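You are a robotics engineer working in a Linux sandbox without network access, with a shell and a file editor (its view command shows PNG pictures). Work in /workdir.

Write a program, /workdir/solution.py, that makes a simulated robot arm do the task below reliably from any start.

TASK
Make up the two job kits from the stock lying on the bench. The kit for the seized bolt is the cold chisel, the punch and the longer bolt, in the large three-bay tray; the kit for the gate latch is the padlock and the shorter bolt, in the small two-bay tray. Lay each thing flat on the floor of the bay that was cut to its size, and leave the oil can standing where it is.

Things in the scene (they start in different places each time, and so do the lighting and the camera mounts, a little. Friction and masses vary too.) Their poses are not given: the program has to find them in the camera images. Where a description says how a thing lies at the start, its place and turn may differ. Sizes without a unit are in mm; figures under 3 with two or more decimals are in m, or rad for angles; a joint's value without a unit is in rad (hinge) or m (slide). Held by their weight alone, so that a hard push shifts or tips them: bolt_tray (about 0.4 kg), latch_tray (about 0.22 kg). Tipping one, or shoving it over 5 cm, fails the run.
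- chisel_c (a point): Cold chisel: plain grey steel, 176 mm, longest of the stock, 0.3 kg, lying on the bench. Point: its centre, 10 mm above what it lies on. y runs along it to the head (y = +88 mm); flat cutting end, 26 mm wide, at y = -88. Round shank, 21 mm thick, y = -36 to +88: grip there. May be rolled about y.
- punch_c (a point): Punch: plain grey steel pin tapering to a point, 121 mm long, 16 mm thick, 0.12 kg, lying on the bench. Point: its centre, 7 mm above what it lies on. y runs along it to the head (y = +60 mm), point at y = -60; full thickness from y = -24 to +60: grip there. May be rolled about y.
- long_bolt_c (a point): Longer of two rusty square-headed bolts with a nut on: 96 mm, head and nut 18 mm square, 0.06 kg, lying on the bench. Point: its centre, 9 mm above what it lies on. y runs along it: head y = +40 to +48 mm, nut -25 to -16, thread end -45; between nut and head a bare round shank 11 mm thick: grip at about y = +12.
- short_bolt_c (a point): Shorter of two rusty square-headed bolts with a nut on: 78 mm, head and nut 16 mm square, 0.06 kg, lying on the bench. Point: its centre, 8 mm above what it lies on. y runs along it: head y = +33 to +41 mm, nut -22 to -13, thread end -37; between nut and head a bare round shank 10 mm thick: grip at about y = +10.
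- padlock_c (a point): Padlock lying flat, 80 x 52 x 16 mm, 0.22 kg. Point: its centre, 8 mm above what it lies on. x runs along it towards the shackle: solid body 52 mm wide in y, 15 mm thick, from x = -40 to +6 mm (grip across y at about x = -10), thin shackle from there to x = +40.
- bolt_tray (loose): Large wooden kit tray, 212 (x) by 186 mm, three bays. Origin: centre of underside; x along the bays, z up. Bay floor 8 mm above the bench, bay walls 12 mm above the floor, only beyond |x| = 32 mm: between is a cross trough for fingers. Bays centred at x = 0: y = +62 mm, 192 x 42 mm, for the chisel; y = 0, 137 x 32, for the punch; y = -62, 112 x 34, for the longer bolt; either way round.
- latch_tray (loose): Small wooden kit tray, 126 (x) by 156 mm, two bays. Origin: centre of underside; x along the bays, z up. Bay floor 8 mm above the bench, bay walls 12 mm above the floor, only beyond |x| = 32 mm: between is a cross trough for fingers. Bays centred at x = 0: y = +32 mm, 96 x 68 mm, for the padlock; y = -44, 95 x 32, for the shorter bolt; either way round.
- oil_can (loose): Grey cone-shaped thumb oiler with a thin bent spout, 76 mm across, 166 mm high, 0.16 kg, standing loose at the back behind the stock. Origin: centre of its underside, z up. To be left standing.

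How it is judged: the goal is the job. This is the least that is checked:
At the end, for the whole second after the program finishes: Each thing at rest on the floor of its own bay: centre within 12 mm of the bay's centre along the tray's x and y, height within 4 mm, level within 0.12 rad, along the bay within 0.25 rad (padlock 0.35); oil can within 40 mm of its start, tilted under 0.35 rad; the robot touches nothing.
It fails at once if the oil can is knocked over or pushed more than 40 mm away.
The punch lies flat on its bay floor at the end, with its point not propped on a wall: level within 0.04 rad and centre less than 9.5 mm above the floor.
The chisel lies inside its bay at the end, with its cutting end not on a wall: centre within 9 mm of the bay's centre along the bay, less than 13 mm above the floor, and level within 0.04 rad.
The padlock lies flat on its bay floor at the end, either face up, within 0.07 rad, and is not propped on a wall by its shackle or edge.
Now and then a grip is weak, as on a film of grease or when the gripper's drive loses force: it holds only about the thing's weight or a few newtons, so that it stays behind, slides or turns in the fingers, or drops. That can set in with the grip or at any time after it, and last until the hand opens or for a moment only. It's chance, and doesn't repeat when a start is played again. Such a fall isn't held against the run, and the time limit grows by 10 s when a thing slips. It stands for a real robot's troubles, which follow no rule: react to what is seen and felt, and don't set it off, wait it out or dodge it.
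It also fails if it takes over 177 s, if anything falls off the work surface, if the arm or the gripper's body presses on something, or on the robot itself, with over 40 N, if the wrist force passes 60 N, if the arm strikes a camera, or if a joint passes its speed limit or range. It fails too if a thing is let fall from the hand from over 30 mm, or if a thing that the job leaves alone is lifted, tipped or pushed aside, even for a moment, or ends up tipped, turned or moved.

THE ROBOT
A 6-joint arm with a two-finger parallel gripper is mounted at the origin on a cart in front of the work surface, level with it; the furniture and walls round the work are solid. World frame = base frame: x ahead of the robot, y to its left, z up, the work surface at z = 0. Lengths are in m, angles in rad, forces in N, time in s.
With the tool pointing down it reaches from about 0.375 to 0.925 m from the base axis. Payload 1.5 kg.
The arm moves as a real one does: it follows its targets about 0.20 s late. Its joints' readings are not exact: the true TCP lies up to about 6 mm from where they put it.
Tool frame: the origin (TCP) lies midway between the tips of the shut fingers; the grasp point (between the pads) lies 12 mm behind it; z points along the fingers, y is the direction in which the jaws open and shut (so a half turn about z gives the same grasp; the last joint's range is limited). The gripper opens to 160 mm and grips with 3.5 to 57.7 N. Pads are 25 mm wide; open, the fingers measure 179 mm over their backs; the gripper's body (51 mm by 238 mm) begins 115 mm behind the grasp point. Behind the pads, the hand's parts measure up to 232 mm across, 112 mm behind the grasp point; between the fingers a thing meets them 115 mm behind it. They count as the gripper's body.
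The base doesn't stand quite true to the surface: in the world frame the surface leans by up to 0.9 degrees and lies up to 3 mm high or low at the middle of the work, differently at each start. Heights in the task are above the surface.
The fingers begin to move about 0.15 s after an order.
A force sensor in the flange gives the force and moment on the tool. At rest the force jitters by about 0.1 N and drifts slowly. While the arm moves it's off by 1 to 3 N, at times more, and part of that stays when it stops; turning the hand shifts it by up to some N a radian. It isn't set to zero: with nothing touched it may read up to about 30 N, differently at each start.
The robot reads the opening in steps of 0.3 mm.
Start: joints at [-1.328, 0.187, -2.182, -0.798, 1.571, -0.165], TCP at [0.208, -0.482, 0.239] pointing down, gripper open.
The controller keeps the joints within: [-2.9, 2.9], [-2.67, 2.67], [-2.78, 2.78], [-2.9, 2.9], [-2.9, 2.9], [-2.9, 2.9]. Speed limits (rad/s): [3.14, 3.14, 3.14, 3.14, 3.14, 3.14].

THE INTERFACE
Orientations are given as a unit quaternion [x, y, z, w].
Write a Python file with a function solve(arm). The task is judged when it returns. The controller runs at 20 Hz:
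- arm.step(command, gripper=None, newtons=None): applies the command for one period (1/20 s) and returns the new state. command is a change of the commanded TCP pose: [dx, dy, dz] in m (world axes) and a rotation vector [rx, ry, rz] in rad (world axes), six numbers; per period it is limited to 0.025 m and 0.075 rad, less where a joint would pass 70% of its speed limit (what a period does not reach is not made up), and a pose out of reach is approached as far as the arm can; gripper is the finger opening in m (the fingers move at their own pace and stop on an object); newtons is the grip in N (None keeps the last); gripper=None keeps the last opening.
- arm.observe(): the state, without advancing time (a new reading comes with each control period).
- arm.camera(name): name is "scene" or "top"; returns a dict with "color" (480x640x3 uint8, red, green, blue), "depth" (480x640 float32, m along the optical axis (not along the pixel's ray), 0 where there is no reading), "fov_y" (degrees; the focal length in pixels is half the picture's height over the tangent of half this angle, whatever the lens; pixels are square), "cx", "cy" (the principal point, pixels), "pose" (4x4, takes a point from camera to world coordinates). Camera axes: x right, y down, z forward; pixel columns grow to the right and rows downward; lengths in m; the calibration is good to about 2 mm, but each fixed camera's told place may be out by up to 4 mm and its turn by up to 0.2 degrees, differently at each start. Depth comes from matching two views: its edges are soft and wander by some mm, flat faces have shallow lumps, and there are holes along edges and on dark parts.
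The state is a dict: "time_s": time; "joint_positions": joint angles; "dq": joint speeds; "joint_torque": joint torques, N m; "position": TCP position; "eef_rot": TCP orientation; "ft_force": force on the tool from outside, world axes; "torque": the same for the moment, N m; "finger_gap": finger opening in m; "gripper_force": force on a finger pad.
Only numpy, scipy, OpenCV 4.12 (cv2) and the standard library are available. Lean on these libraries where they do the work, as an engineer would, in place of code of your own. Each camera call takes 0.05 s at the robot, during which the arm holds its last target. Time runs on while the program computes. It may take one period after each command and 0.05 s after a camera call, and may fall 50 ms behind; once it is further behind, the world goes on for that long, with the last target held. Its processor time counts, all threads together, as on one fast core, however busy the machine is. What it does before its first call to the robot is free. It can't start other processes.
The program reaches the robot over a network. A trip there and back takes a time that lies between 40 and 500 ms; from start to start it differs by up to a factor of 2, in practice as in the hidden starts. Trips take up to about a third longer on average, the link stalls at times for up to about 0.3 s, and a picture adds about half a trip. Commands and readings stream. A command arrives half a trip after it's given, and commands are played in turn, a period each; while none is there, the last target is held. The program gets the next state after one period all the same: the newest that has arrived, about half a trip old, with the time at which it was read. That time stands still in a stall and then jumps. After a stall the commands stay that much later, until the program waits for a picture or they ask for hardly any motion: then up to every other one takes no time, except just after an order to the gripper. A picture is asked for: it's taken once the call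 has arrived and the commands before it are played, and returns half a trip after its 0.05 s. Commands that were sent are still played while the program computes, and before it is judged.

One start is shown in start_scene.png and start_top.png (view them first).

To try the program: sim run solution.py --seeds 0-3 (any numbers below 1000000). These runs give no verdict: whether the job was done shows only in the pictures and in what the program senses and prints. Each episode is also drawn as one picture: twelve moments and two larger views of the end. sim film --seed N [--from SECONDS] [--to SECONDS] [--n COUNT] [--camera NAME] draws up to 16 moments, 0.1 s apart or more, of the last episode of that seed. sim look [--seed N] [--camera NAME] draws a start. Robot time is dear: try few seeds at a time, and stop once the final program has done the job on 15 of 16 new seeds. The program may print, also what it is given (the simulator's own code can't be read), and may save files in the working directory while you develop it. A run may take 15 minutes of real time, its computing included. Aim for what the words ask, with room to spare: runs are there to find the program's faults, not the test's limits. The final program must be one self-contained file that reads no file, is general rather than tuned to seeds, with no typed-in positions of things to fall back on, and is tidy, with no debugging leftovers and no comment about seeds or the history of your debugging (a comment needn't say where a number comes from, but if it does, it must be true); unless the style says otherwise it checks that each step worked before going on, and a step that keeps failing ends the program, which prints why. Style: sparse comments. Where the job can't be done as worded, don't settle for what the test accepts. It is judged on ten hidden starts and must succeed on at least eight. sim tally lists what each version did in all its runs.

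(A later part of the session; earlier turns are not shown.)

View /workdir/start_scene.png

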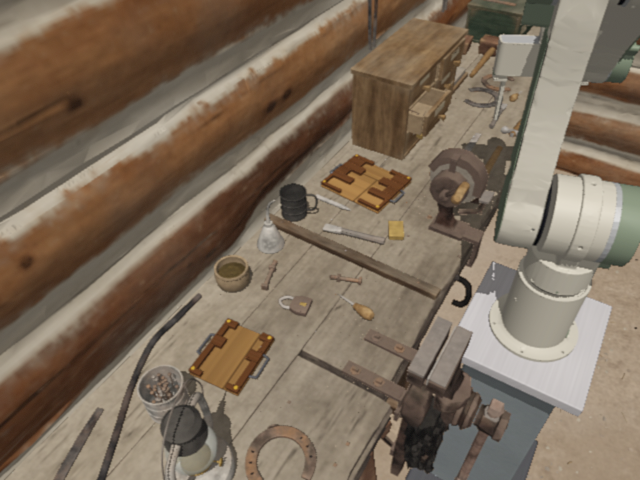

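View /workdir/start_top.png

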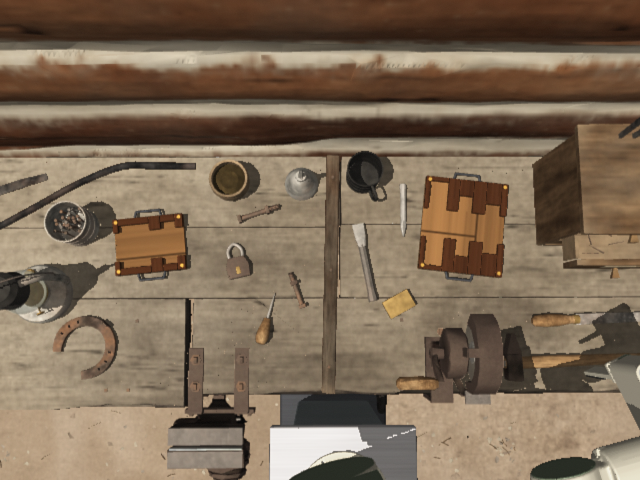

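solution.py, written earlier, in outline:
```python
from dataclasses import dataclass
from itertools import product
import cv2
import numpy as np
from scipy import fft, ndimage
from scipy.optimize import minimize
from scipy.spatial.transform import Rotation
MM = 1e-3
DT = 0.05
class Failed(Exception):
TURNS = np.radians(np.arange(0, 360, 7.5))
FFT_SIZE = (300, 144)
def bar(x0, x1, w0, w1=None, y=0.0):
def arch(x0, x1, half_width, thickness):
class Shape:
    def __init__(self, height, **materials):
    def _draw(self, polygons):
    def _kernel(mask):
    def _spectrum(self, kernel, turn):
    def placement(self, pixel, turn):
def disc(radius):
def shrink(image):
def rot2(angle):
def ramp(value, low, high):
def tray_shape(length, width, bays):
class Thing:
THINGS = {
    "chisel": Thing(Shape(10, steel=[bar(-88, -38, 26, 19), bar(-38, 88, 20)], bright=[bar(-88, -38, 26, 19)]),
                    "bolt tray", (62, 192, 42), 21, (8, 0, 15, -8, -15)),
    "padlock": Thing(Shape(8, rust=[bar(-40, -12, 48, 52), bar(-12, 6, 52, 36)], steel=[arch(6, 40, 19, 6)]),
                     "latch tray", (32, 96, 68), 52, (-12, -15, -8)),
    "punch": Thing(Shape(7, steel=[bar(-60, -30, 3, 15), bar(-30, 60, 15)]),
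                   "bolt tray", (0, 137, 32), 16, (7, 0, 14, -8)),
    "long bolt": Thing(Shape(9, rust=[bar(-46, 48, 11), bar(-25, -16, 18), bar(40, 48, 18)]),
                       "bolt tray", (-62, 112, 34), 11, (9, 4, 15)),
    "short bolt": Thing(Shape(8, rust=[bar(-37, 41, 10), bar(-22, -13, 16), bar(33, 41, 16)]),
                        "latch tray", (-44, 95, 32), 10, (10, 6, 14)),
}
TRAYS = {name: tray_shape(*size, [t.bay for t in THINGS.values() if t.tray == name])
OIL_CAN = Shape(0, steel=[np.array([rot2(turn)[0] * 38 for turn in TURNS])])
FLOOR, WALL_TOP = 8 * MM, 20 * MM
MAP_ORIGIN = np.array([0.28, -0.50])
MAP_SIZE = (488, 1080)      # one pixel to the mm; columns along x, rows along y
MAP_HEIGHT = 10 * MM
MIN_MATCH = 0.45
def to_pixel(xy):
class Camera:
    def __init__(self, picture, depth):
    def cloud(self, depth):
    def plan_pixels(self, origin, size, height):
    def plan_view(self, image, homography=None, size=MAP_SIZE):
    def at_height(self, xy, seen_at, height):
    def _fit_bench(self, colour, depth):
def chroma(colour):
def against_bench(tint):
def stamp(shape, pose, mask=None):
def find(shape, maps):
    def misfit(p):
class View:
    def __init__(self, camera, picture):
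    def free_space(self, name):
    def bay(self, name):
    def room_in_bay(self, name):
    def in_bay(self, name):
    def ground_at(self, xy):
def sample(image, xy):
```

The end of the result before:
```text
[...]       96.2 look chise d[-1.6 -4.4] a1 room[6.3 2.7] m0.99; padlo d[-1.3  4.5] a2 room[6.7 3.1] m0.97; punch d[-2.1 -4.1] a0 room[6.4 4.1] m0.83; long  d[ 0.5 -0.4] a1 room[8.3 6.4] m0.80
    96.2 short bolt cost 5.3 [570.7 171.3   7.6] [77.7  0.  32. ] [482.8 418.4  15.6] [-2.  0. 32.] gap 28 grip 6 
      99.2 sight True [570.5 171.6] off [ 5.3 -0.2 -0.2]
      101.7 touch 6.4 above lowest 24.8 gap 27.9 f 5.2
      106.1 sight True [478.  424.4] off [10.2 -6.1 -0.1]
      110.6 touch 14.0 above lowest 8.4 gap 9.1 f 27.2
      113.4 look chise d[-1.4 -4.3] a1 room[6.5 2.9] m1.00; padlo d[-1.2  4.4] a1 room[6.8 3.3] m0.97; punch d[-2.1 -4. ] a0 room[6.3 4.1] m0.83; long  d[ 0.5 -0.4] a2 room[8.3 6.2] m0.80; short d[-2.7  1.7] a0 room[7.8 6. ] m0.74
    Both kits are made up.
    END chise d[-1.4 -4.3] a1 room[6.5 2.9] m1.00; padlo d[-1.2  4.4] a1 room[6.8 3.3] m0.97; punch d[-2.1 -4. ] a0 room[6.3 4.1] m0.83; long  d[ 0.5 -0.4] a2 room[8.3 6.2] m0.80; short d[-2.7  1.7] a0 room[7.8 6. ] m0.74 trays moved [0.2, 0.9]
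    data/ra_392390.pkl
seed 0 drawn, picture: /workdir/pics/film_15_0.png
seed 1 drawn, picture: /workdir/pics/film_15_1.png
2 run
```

```bash
cd /workdir; cat > t4.py <<'E'
import pickle,glob,sys
from solution import *
np.set_printoptions(precision=1,suppress=True,linewidth=200)
ims=[]
for fn in sorted(glob.glob('data/ra_*.pkl')):
    log,pics=pickle.load(open(fn,'rb')); cam=Camera(pics[0][2],np.median([p[2]['depth'] for p in pics[:3]],0)); B=np.linalg.inv(cam.bench); row=[]
    for s,n,p in pics[3:]:
        if s['position'][0]<.33: continue
        R=B[:3,:3]@Rotation.from_quat(s['eef_rot']).as_matrix(); cap=B[:3,:3]@s['position']+B[:3,3]-.31*R[:,2]
        col=cam.plan_view(p['color'],cam.plan_pixels(cap[:2]-.06,(121,121),cap[2]),(121,121))
        g=ramp(-chroma(col)[...,0],.03,.08); o=cv2.morphologyEx(cv2.medianBlur(g,5),cv2.MORPH_OPEN,disc(16))
        row.append(np.vstack([col[...,::-1],np.dstack([g,o,o])*255]))
    ims.append(np.hstack(row[:13]))
    if '373' in fn:
        for c,g,n,s in log:
            if 46.2<s['time_s']<48 or 54.5<s['time_s']<56.5: print('%.2f'%s['time_s'],g,s['position']*1e3,'%.1f %.1f'%(s['finger_gap']*1e3,s['gripper_force']),s['ft_force'])
cv2.imwrite('a.png',cv2.resize(np.vstack(ims),None,fx=1.25,fy=1.25))
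E
python3 t4.py
```

View /workdir/a.png

```text
46.21 None [548.1 221.1   6.7] 27.9 4.4 [-12.5  -3.1  -3.8]
46.26 None [548.1 221.1   6.6] 27.9 5.5 [-13.9  -3.9  -1.7]
46.31 None [548.2 221.1   6.5] 27.9 6.4 [-15.1  -4.3  -0.3]
46.36 None [548.2 221.1   6.5] 27.9 6.4 [-15.2  -4.1  -0.3]
46.41 None [548.1 221.1   6.6] 27.9 4.6 [-13.7  -3.2  -3.9]
46.46 None [548.2 221.1   6.8] 27.9 2.5 [-11.3  -2.   -8.4]
46.51 None [548.3 221.1   7. ] 27.9 1.2 [ -9.5  -1.3 -11. ]
46.56 0.0 [548.4 221.1   7.2] 27.9 0.4 [ -7.8  -1.3 -12.2]
46.61 None [548.4 221.1   7.3] 27.9 0.2 [ -7.3  -1.2 -12.9]
46.66 None [548.3 221.1   7.4] 27.9 0.1 [ -7.2  -0.9 -12.7]
46.71 None [548.2 221.1   7.5] 27.9 0.0 [ -7.3  -0.8 -12.7]
46.76 None [548.1 221.    7.5] 27.6 0.0 [ -7.4  -0.9 -12.9]
46.81 None [548.  221.    7.6] 22.3 0.0 [ -7.2  -1.  -12.9]
46.86 None [547.9 221.2   7.7] 14.0 0.0 [ -6.9   0.2 -12.9]
46.91 None [548.  221.    7.7] 9.1 21.9 [ -7.   -0.7 -13. ]
46.96 None [547.9 221.    7.7] 9.1 21.9 [ -7.1  -1.  -13.1]
47.01 None [547.9 221.    7.8] 9.1 21.9 [ -7.   -1.  -13.3]
47.06 None [547.9 221.    7.8] 9.1 21.9 [ -7.1  -0.8 -13.3]
47.11 None [547.9 221.    7.8] 9.1 21.9 [ -7.2  -1.1 -13.1]
47.16 None [547.8 221.    7.8] 9.1 21.9 [ -6.9  -1.  -13.2]
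47.21 None [547.8 221.    7.8] 9.1 21.9 [ -7.1  -0.9 -13.3]
47.26 None [547.8 221.    7.8] 9.1 21.9 [ -7.   -0.9 -13.2]
47.31 None [547.8 221.    7.8] 9.1 21.9 [ -6.9  -0.8 -13.2]
47.36 None [547.8 221.    7.8] 9.1 21.9 [ -7.   -0.9 -13.4]
47.41 None [547.8 221.    7.8] 9.1 21.9 [ -7.   -0.9 -13.1]
47.46 None [547.8 221.    7.8] 9.1 21.9 [ -7.   -0.8 -13. ]
47.51 None [547.8 221.    7.8] 9.1 21.9 [ -7.1  -1.  -13.1]
47.56 None [547.8 221.    7.8] 9.1 21.9 [ -7.   -0.9 -13.3]
47.61 None [547.8 221.    7.8] 9.1 21.9 [ -7.2  -0.8 -13.4]
47.66 None [547.6 220.9   7.9] 9.1 21.9 [ -7.2  -1.1 -13.9]
47.71 None [547.3 220.9   8.4] 9.1 21.9 [ -7.4  -0.8 -14.3]
47.76 None [547.1 220.8   9.7] 9.1 21.9 [ -7.2  -0.6 -14.5]
47.81 None [547.1 220.8  11.9] 9.1 21.9 [ -6.6  -1.5 -14.4]
47.86 None [547.2 220.8  15. ] 9.1 21.9 [ -6.2  -0.5 -14.7]
47.91 None [547.3 220.8  18.9] 9.1 21.9 [ -5.7   0.1 -15.5]
47.96 None [547.4 220.9  23.7] 9.1 21.9 [ -6.4  -0.1 -14.2]
54.52 None [549.6 225.4   6.7] 27.9 4.4 [-12.   -0.3  -3.8]
54.58 None [549.6 225.4   6.7] 27.9 5.3 [-13.2  -0.9  -1.6]
54.62 None [549.6 225.4   6.6] 27.9 5.5 [-13.3  -1.   -1.7]
54.67 None [549.6 225.4   6.7] 27.9 3.9 [-12.4  -0.3  -4.7]
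54.73 None [549.6 225.4   6.9] 27.9 2.0 [-10.4   0.8  -8.6]
54.77 None [549.7 225.4   7.1] 27.9 1.0 [ -8.2   1.  -10.7]
54.83 0.0 [549.7 225.4   7.3] 27.9 0.4 [ -7.4   1.3 -11.7]
54.88 None [549.7 225.4   7.4] 27.9 0.2 [ -6.8   1.6 -12.5]
54.92 None [549.6 225.4   7.5] 27.9 0.0 [ -6.7   1.8 -12.9]
54.98 None [549.5 225.4   7.6] 27.9 0.0 [ -6.9   1.8 -12.7]
55.02 None [549.5 225.4   7.6] 27.6 0.0 [ -7.    1.7 -12.8]
55.08 None [549.4 225.3   7.7] 22.3 0.0 [ -6.9   1.7 -13.1]
55.12 None [549.4 225.4   7.8] 14.0 0.0 [ -6.7   1.7 -13. ]
55.17 None [549.4 225.3   7.8] 9.1 22.0 [ -6.5   1.4 -13.2]
55.23 None [549.4 225.3   7.9] 9.1 22.0 [ -6.6   1.8 -13.3]
55.27 None [549.4 225.3   7.9] 9.1 22.0 [ -6.5   1.8 -13.2]
55.33 None [549.4 225.4   8. ] 9.1 12.4 [ -7.    1.2 -11.3]
55.38 None [549.5 225.4   8.1] 9.8 2.3 [ -6.5   1.8 -12.6]
55.42 None [549.3 225.4   7.9] 9.8 1.5 [ -6.7   1.7 -12.9]
55.48 None [549.3 225.4   7.9] 9.8 1.4 [ -6.4   2.1 -13.1]
55.52 None [549.3 225.3   7.9] 9.8 1.4 [ -6.6   1.9 -12.9]
55.58 None [549.2 225.3   7.9] 9.8 1.4 [ -6.3   1.6 -13.1]
55.62 None [549.2 225.4   7.9] 9.8 1.4 [ -6.3   1.6 -12.9]
55.67 None [549.2 225.4   7.9] 9.8 1.4 [ -6.4   1.7 -13. ]
55.73 None [549.2 225.4   7.9] 9.8 1.4 [ -6.3   1.6 -13. ]
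55.77 None [549.2 225.4   7.9] 9.8 1.4 [ -6.5   1.8 -13.1]
55.83 None [549.2 225.4   7.9] 9.8 1.4 [ -6.2   1.7 -13.1]
55.88 None [549.2 225.3   7.9] 9.8 1.4 [ -6.4   1.8 -13.2]
55.92 None [549.  225.3   8. ] 9.8 1.4 [ -6.5   1.6 -13.7]
55.98 None [548.8 225.2   8.5] 9.8 1.4 [ -7.    1.6 -13.9]
56.02 None [548.7 225.2   9.9] 9.4 1.3 [ -5.8   1.1 -13.2]
56.08 None [548.9 225.2  12.3] 8.0 1.3 [ -6.    1.  -12.1]
56.12 None [549.  225.2  15.4] 3.1 0.0 [ -6.7   1.7 -14.2]
56.17 None [548.7 225.3  19. ] 1.0 0.0 [ -7.3   1.7 -14.6]
56.23 None [548.8 225.2  23.8] 0.3 0.0 [ -7.    0.8 -14.4]
56.27 None [549.  225.2  29.3] 0.3 0.0 [ -6.5   0.9 -14.9]
56.33 None [549.2 225.3  35.1] 0.3 0.0 [ -6.1   1.4 -14.6]
56.38 None [549.6 225.4  41.1] 0.3 0.0 [ -5.6   0.5 -11.9]
56.42 None [550.2 225.6  46.1] 0.3 0.0 [ -5.8   1.  -12.1]
56.48 None [550.1 225.5  49. ] 0.3 0.0 [ -6.4   0.9 -12.4]
[ WARN:0@19.542] global loadsave.cpp:1063 imwrite_ Unsupported depth image for selected encoder is fallbacked to CV_8U.
```

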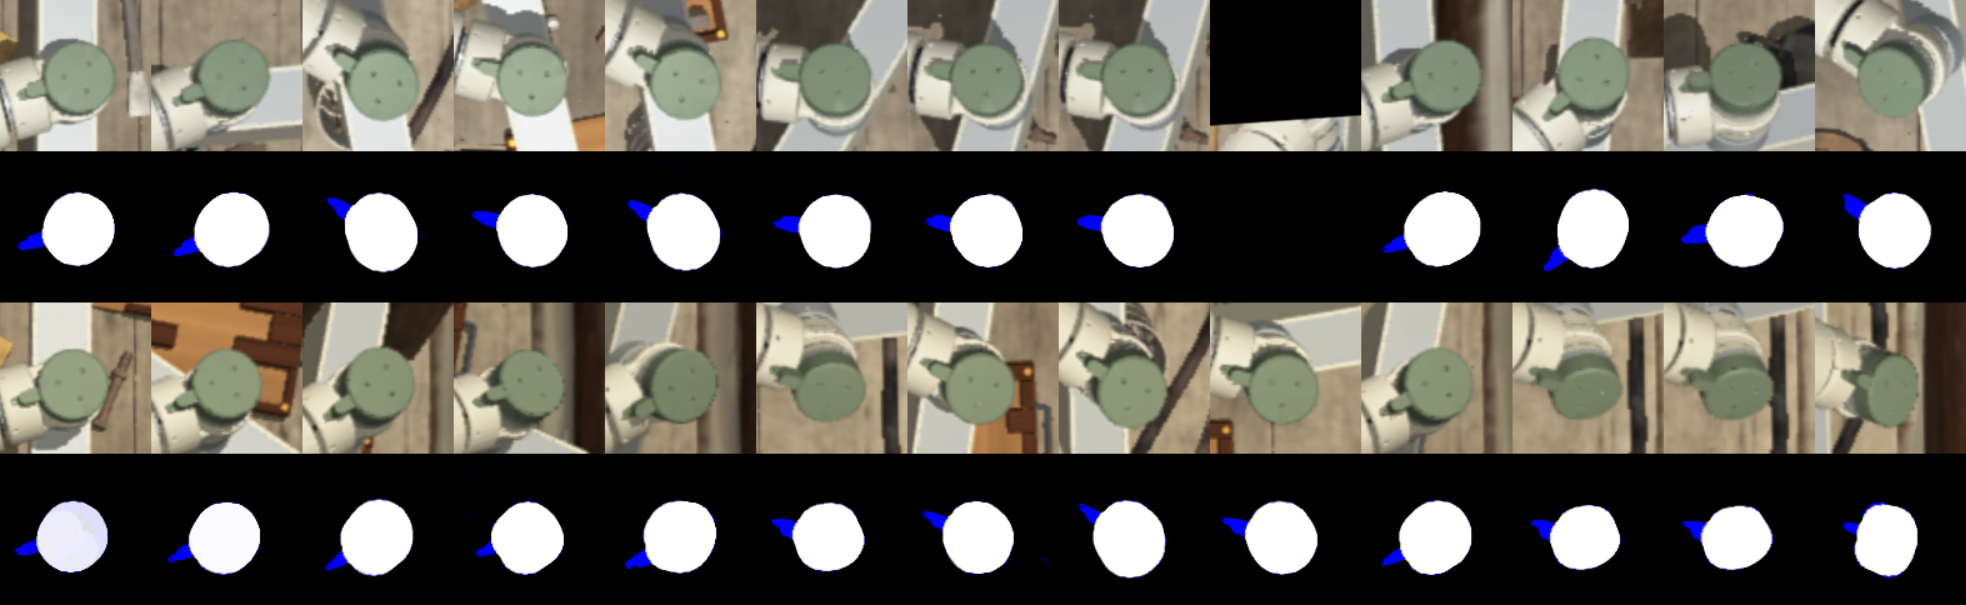

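```bash
cd /workdir; cat > t5.py <<'E'
import pickle,glob,sys
from solution import *
np.set_printoptions(precision=1,suppress=True,linewidth=200)
def sight(cam,s,p,CAP,oz):
    B=np.linalg.inv(cam.bench); R=B[:3,:3]@Rotation.from_quat(s['eef_rot']).as_matrix(); tcp=B[:3,:3]@s['position']+B[:3,3]; cap=tcp-CAP*R[:,2]
    t=chroma(cam.plan_view(p['color'],cam.plan_pixels(cap[:2]-.06,(121,121),cap[2]-oz),(121,121)))[...,:2]
    own=np.median(t[50:71,50:71],axis=(0,1))
    g=ramp(np.linalg.norm(t-own,axis=-1),.08,.05); b=cv2.moments(cv2.morphologyEx(cv2.medianBlur(g,5),cv2.MORPH_OPEN,disc(18)))
    if not 1400<b['m00']<3200: return None
    return np.r_[tcp[:2]*1e3,R[:2,2]*100,60-np.array([b['m10'],b['m01']])/b['m00'],b['m00'],own*100]
for fn,oz in zip(sorted(glob.glob('data/ra_*.pkl')),(-.002,.0005)):
    log,pics=pickle.load(open(fn,'rb')); cam=Camera(pics[0][2],np.median([p[2]['depth'] for p in pics[:3]],0))
    for CAP in (.319,.313,.31,.307,.304):
        r=[sight(cam,s,p,CAP,oz) for s,n,p in pics[3:] if s['position'][0]>.33]; r=np.array([x for x in r if x is not None])
        A=np.c_[r[:,:2],np.ones(len(r))]; res=r[:,4:6]-A@np.linalg.lstsq(A,r[:,4:6],rcond=None)[0]
        print(CAP,r[:,4:6].std(0),res.std(0))
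        if CAP==.307: print(r)
    if '373' in fn:
        for c,g,n,s in log:
            if 47.9<s['time_s']<48.5: print('%.2f'%s['time_s'],g,s['position']*1e3,'%.1f %.1f'%(s['finger_gap']*1e3,s['gripper_force']),s['ft_force'])
E
python3 t5.py
```

```text
0.319 [1.5 2.3] [1.5 1.7]
0.313 [0.7 0.7] [0.6 0.6]
0.31 [0.7 0.5] [0.3 0.2]
0.307 [1.  1.2] [0.5 0.6]
[[ 469.9  -39.9    0.     0.    -2.4   -2.  2625.7  -10.4  -16.4]
 [ 587.4 -152.3   -0.     0.    -4.1   -1.6 2721.4  -11.   -16.9]
 [ 558.2  445.2   -0.    -0.    -2.8   -4.8 2818.8   -9.8  -16.1]
 [ 426.   206.4    0.     0.    -2.4   -3.  2599.1   -9.6  -15.2]
 [ 545.2  387.5   -0.    -0.    -2.8   -4.4 2761.9   -9.8  -15.4]
 [ 550.   225.9   14.2   28.9   -2.5   -2.4 2615.5  -11.1  -17.1]
 [ 550.1  224.6   21.5   24.    -2.3   -2.4 2562.9  -11.6  -17.9]
 [ 549.3  224.6   21.3   24.2   -2.3   -2.4 2572.9  -11.5  -17.9]
 [ 682.4 -145.1   -0.     0.    -5.2   -1.4 2781.9  -11.7  -17.9]
 [ 467.7 -281.1    0.1   -0.    -3.9   -1.1 2753.8  -11.   -16.8]
 [ 602.1  113.5    9.3   39.6   -4.1   -1.3 2688.3  -11.6  -17.6]
 [ 518.7  323.3   39.8   -7.9   -1.4   -3.6 2626.6  -11.3  -17.5]]
0.304 [1.5 2. ] [0.9 1.1]
47.91 None [547.3 220.8  18.9] 9.1 21.9 [ -5.7   0.1 -15.5]
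47.96 None [547.4 220.9  23.7] 9.1 21.9 [ -6.4  -0.1 -14.2]
48.01 None [547.6 220.9  29.2] 9.1 21.9 [ -7.6  -0.3 -13.8]
48.06 None [547.8 220.9  35. ] 9.1 21.9 [ -6.6  -0.3 -14.9]
48.11 None [548.  220.9  41. ] 9.1 21.9 [ -6.6  -1.2 -15.5]
48.16 None [548.1 220.9  46.8] 9.1 21.9 [ -6.6  -1.4 -14.5]
48.21 None [548.3 220.9  52.4] 9.1 21.9 [ -6.2  -1.3 -13.6]
48.26 None [548.5 220.9  57.4] 5.9 0.0 [ -6.9  -1.6 -12.7]
48.31 None [548.7 220.9  61.6] 2.1 0.0 [ -6.8  -1.4 -12.5]
48.36 0.0020940000000000004 [548.6 220.8  64.5] 0.7 0.0 [ -6.9  -1.  -12.7]
48.41 None [548.5 220.7  66.6] 0.3 0.0 [ -6.3  -0.4 -13.1]
48.46 None [548.3 220.7  67.8] 0.3 0.0 [ -6.7  -0.9 -13.4]
0.319 [1.6 3.3] [1.2 2.4]
0.313 [1.2 1.1] [0.3 1. ]
0.31 [1.2 0.9] [0.3 0.4]
0.307 [1.4 1.8] [0.7 0.6]
[[ 469.9  -40.     0.     0.     2.2   -5.6 2595.1   -8.   -21.5]
 [ 501.2  -95.1   -7.8   11.6    0.7   -5.7 2594.    -8.4  -23. ]
 [ 560.3 -287.3  -13.8   -2.4   -0.5   -5.1 2752.1   -8.6  -23.4]
 [ 567.1  -84.8  -25.7   19.5   -0.4   -5.3 2568.9   -8.9  -23.1]
 [ 573.4 -349.   -21.2  -37.2   -1.1   -6.1 2717.2   -8.9  -24. ]
 [ 573.7  175.3   -4.9  -40.3    1.9   -8.6 2481.3   -9.   -23.6]
 [ 410.8  304.3  -13.7   -2.     3.3   -7.6 2614.1   -8.8  -23.2]
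 [ 501.1  489.1  -13.9    0.5    2.7   -9.5 2818.    -8.6  -23.2]
 [ 529.3  221.5   -2.5  -13.7    2.6   -8.2 2657.5   -8.8  -23.1]
 [ 565.1 -218.   -13.7   -2.5   -0.4   -5.6 2718.8   -8.4  -23.3]
 [ 574.6  167.4   -9.   -52.2    1.7   -9.3 2292.4   -9.1  -23.3]
 [ 575.7  171.4  -11.4  -51.8    1.3   -9.5 2286.    -9.1  -23.4]
 [ 488.2  418.   -53.     1.8    0.8   -9.7 2324.4   -9.   -23.8]]
0.304 [1.7 2.9] [1.2 1.3]
```

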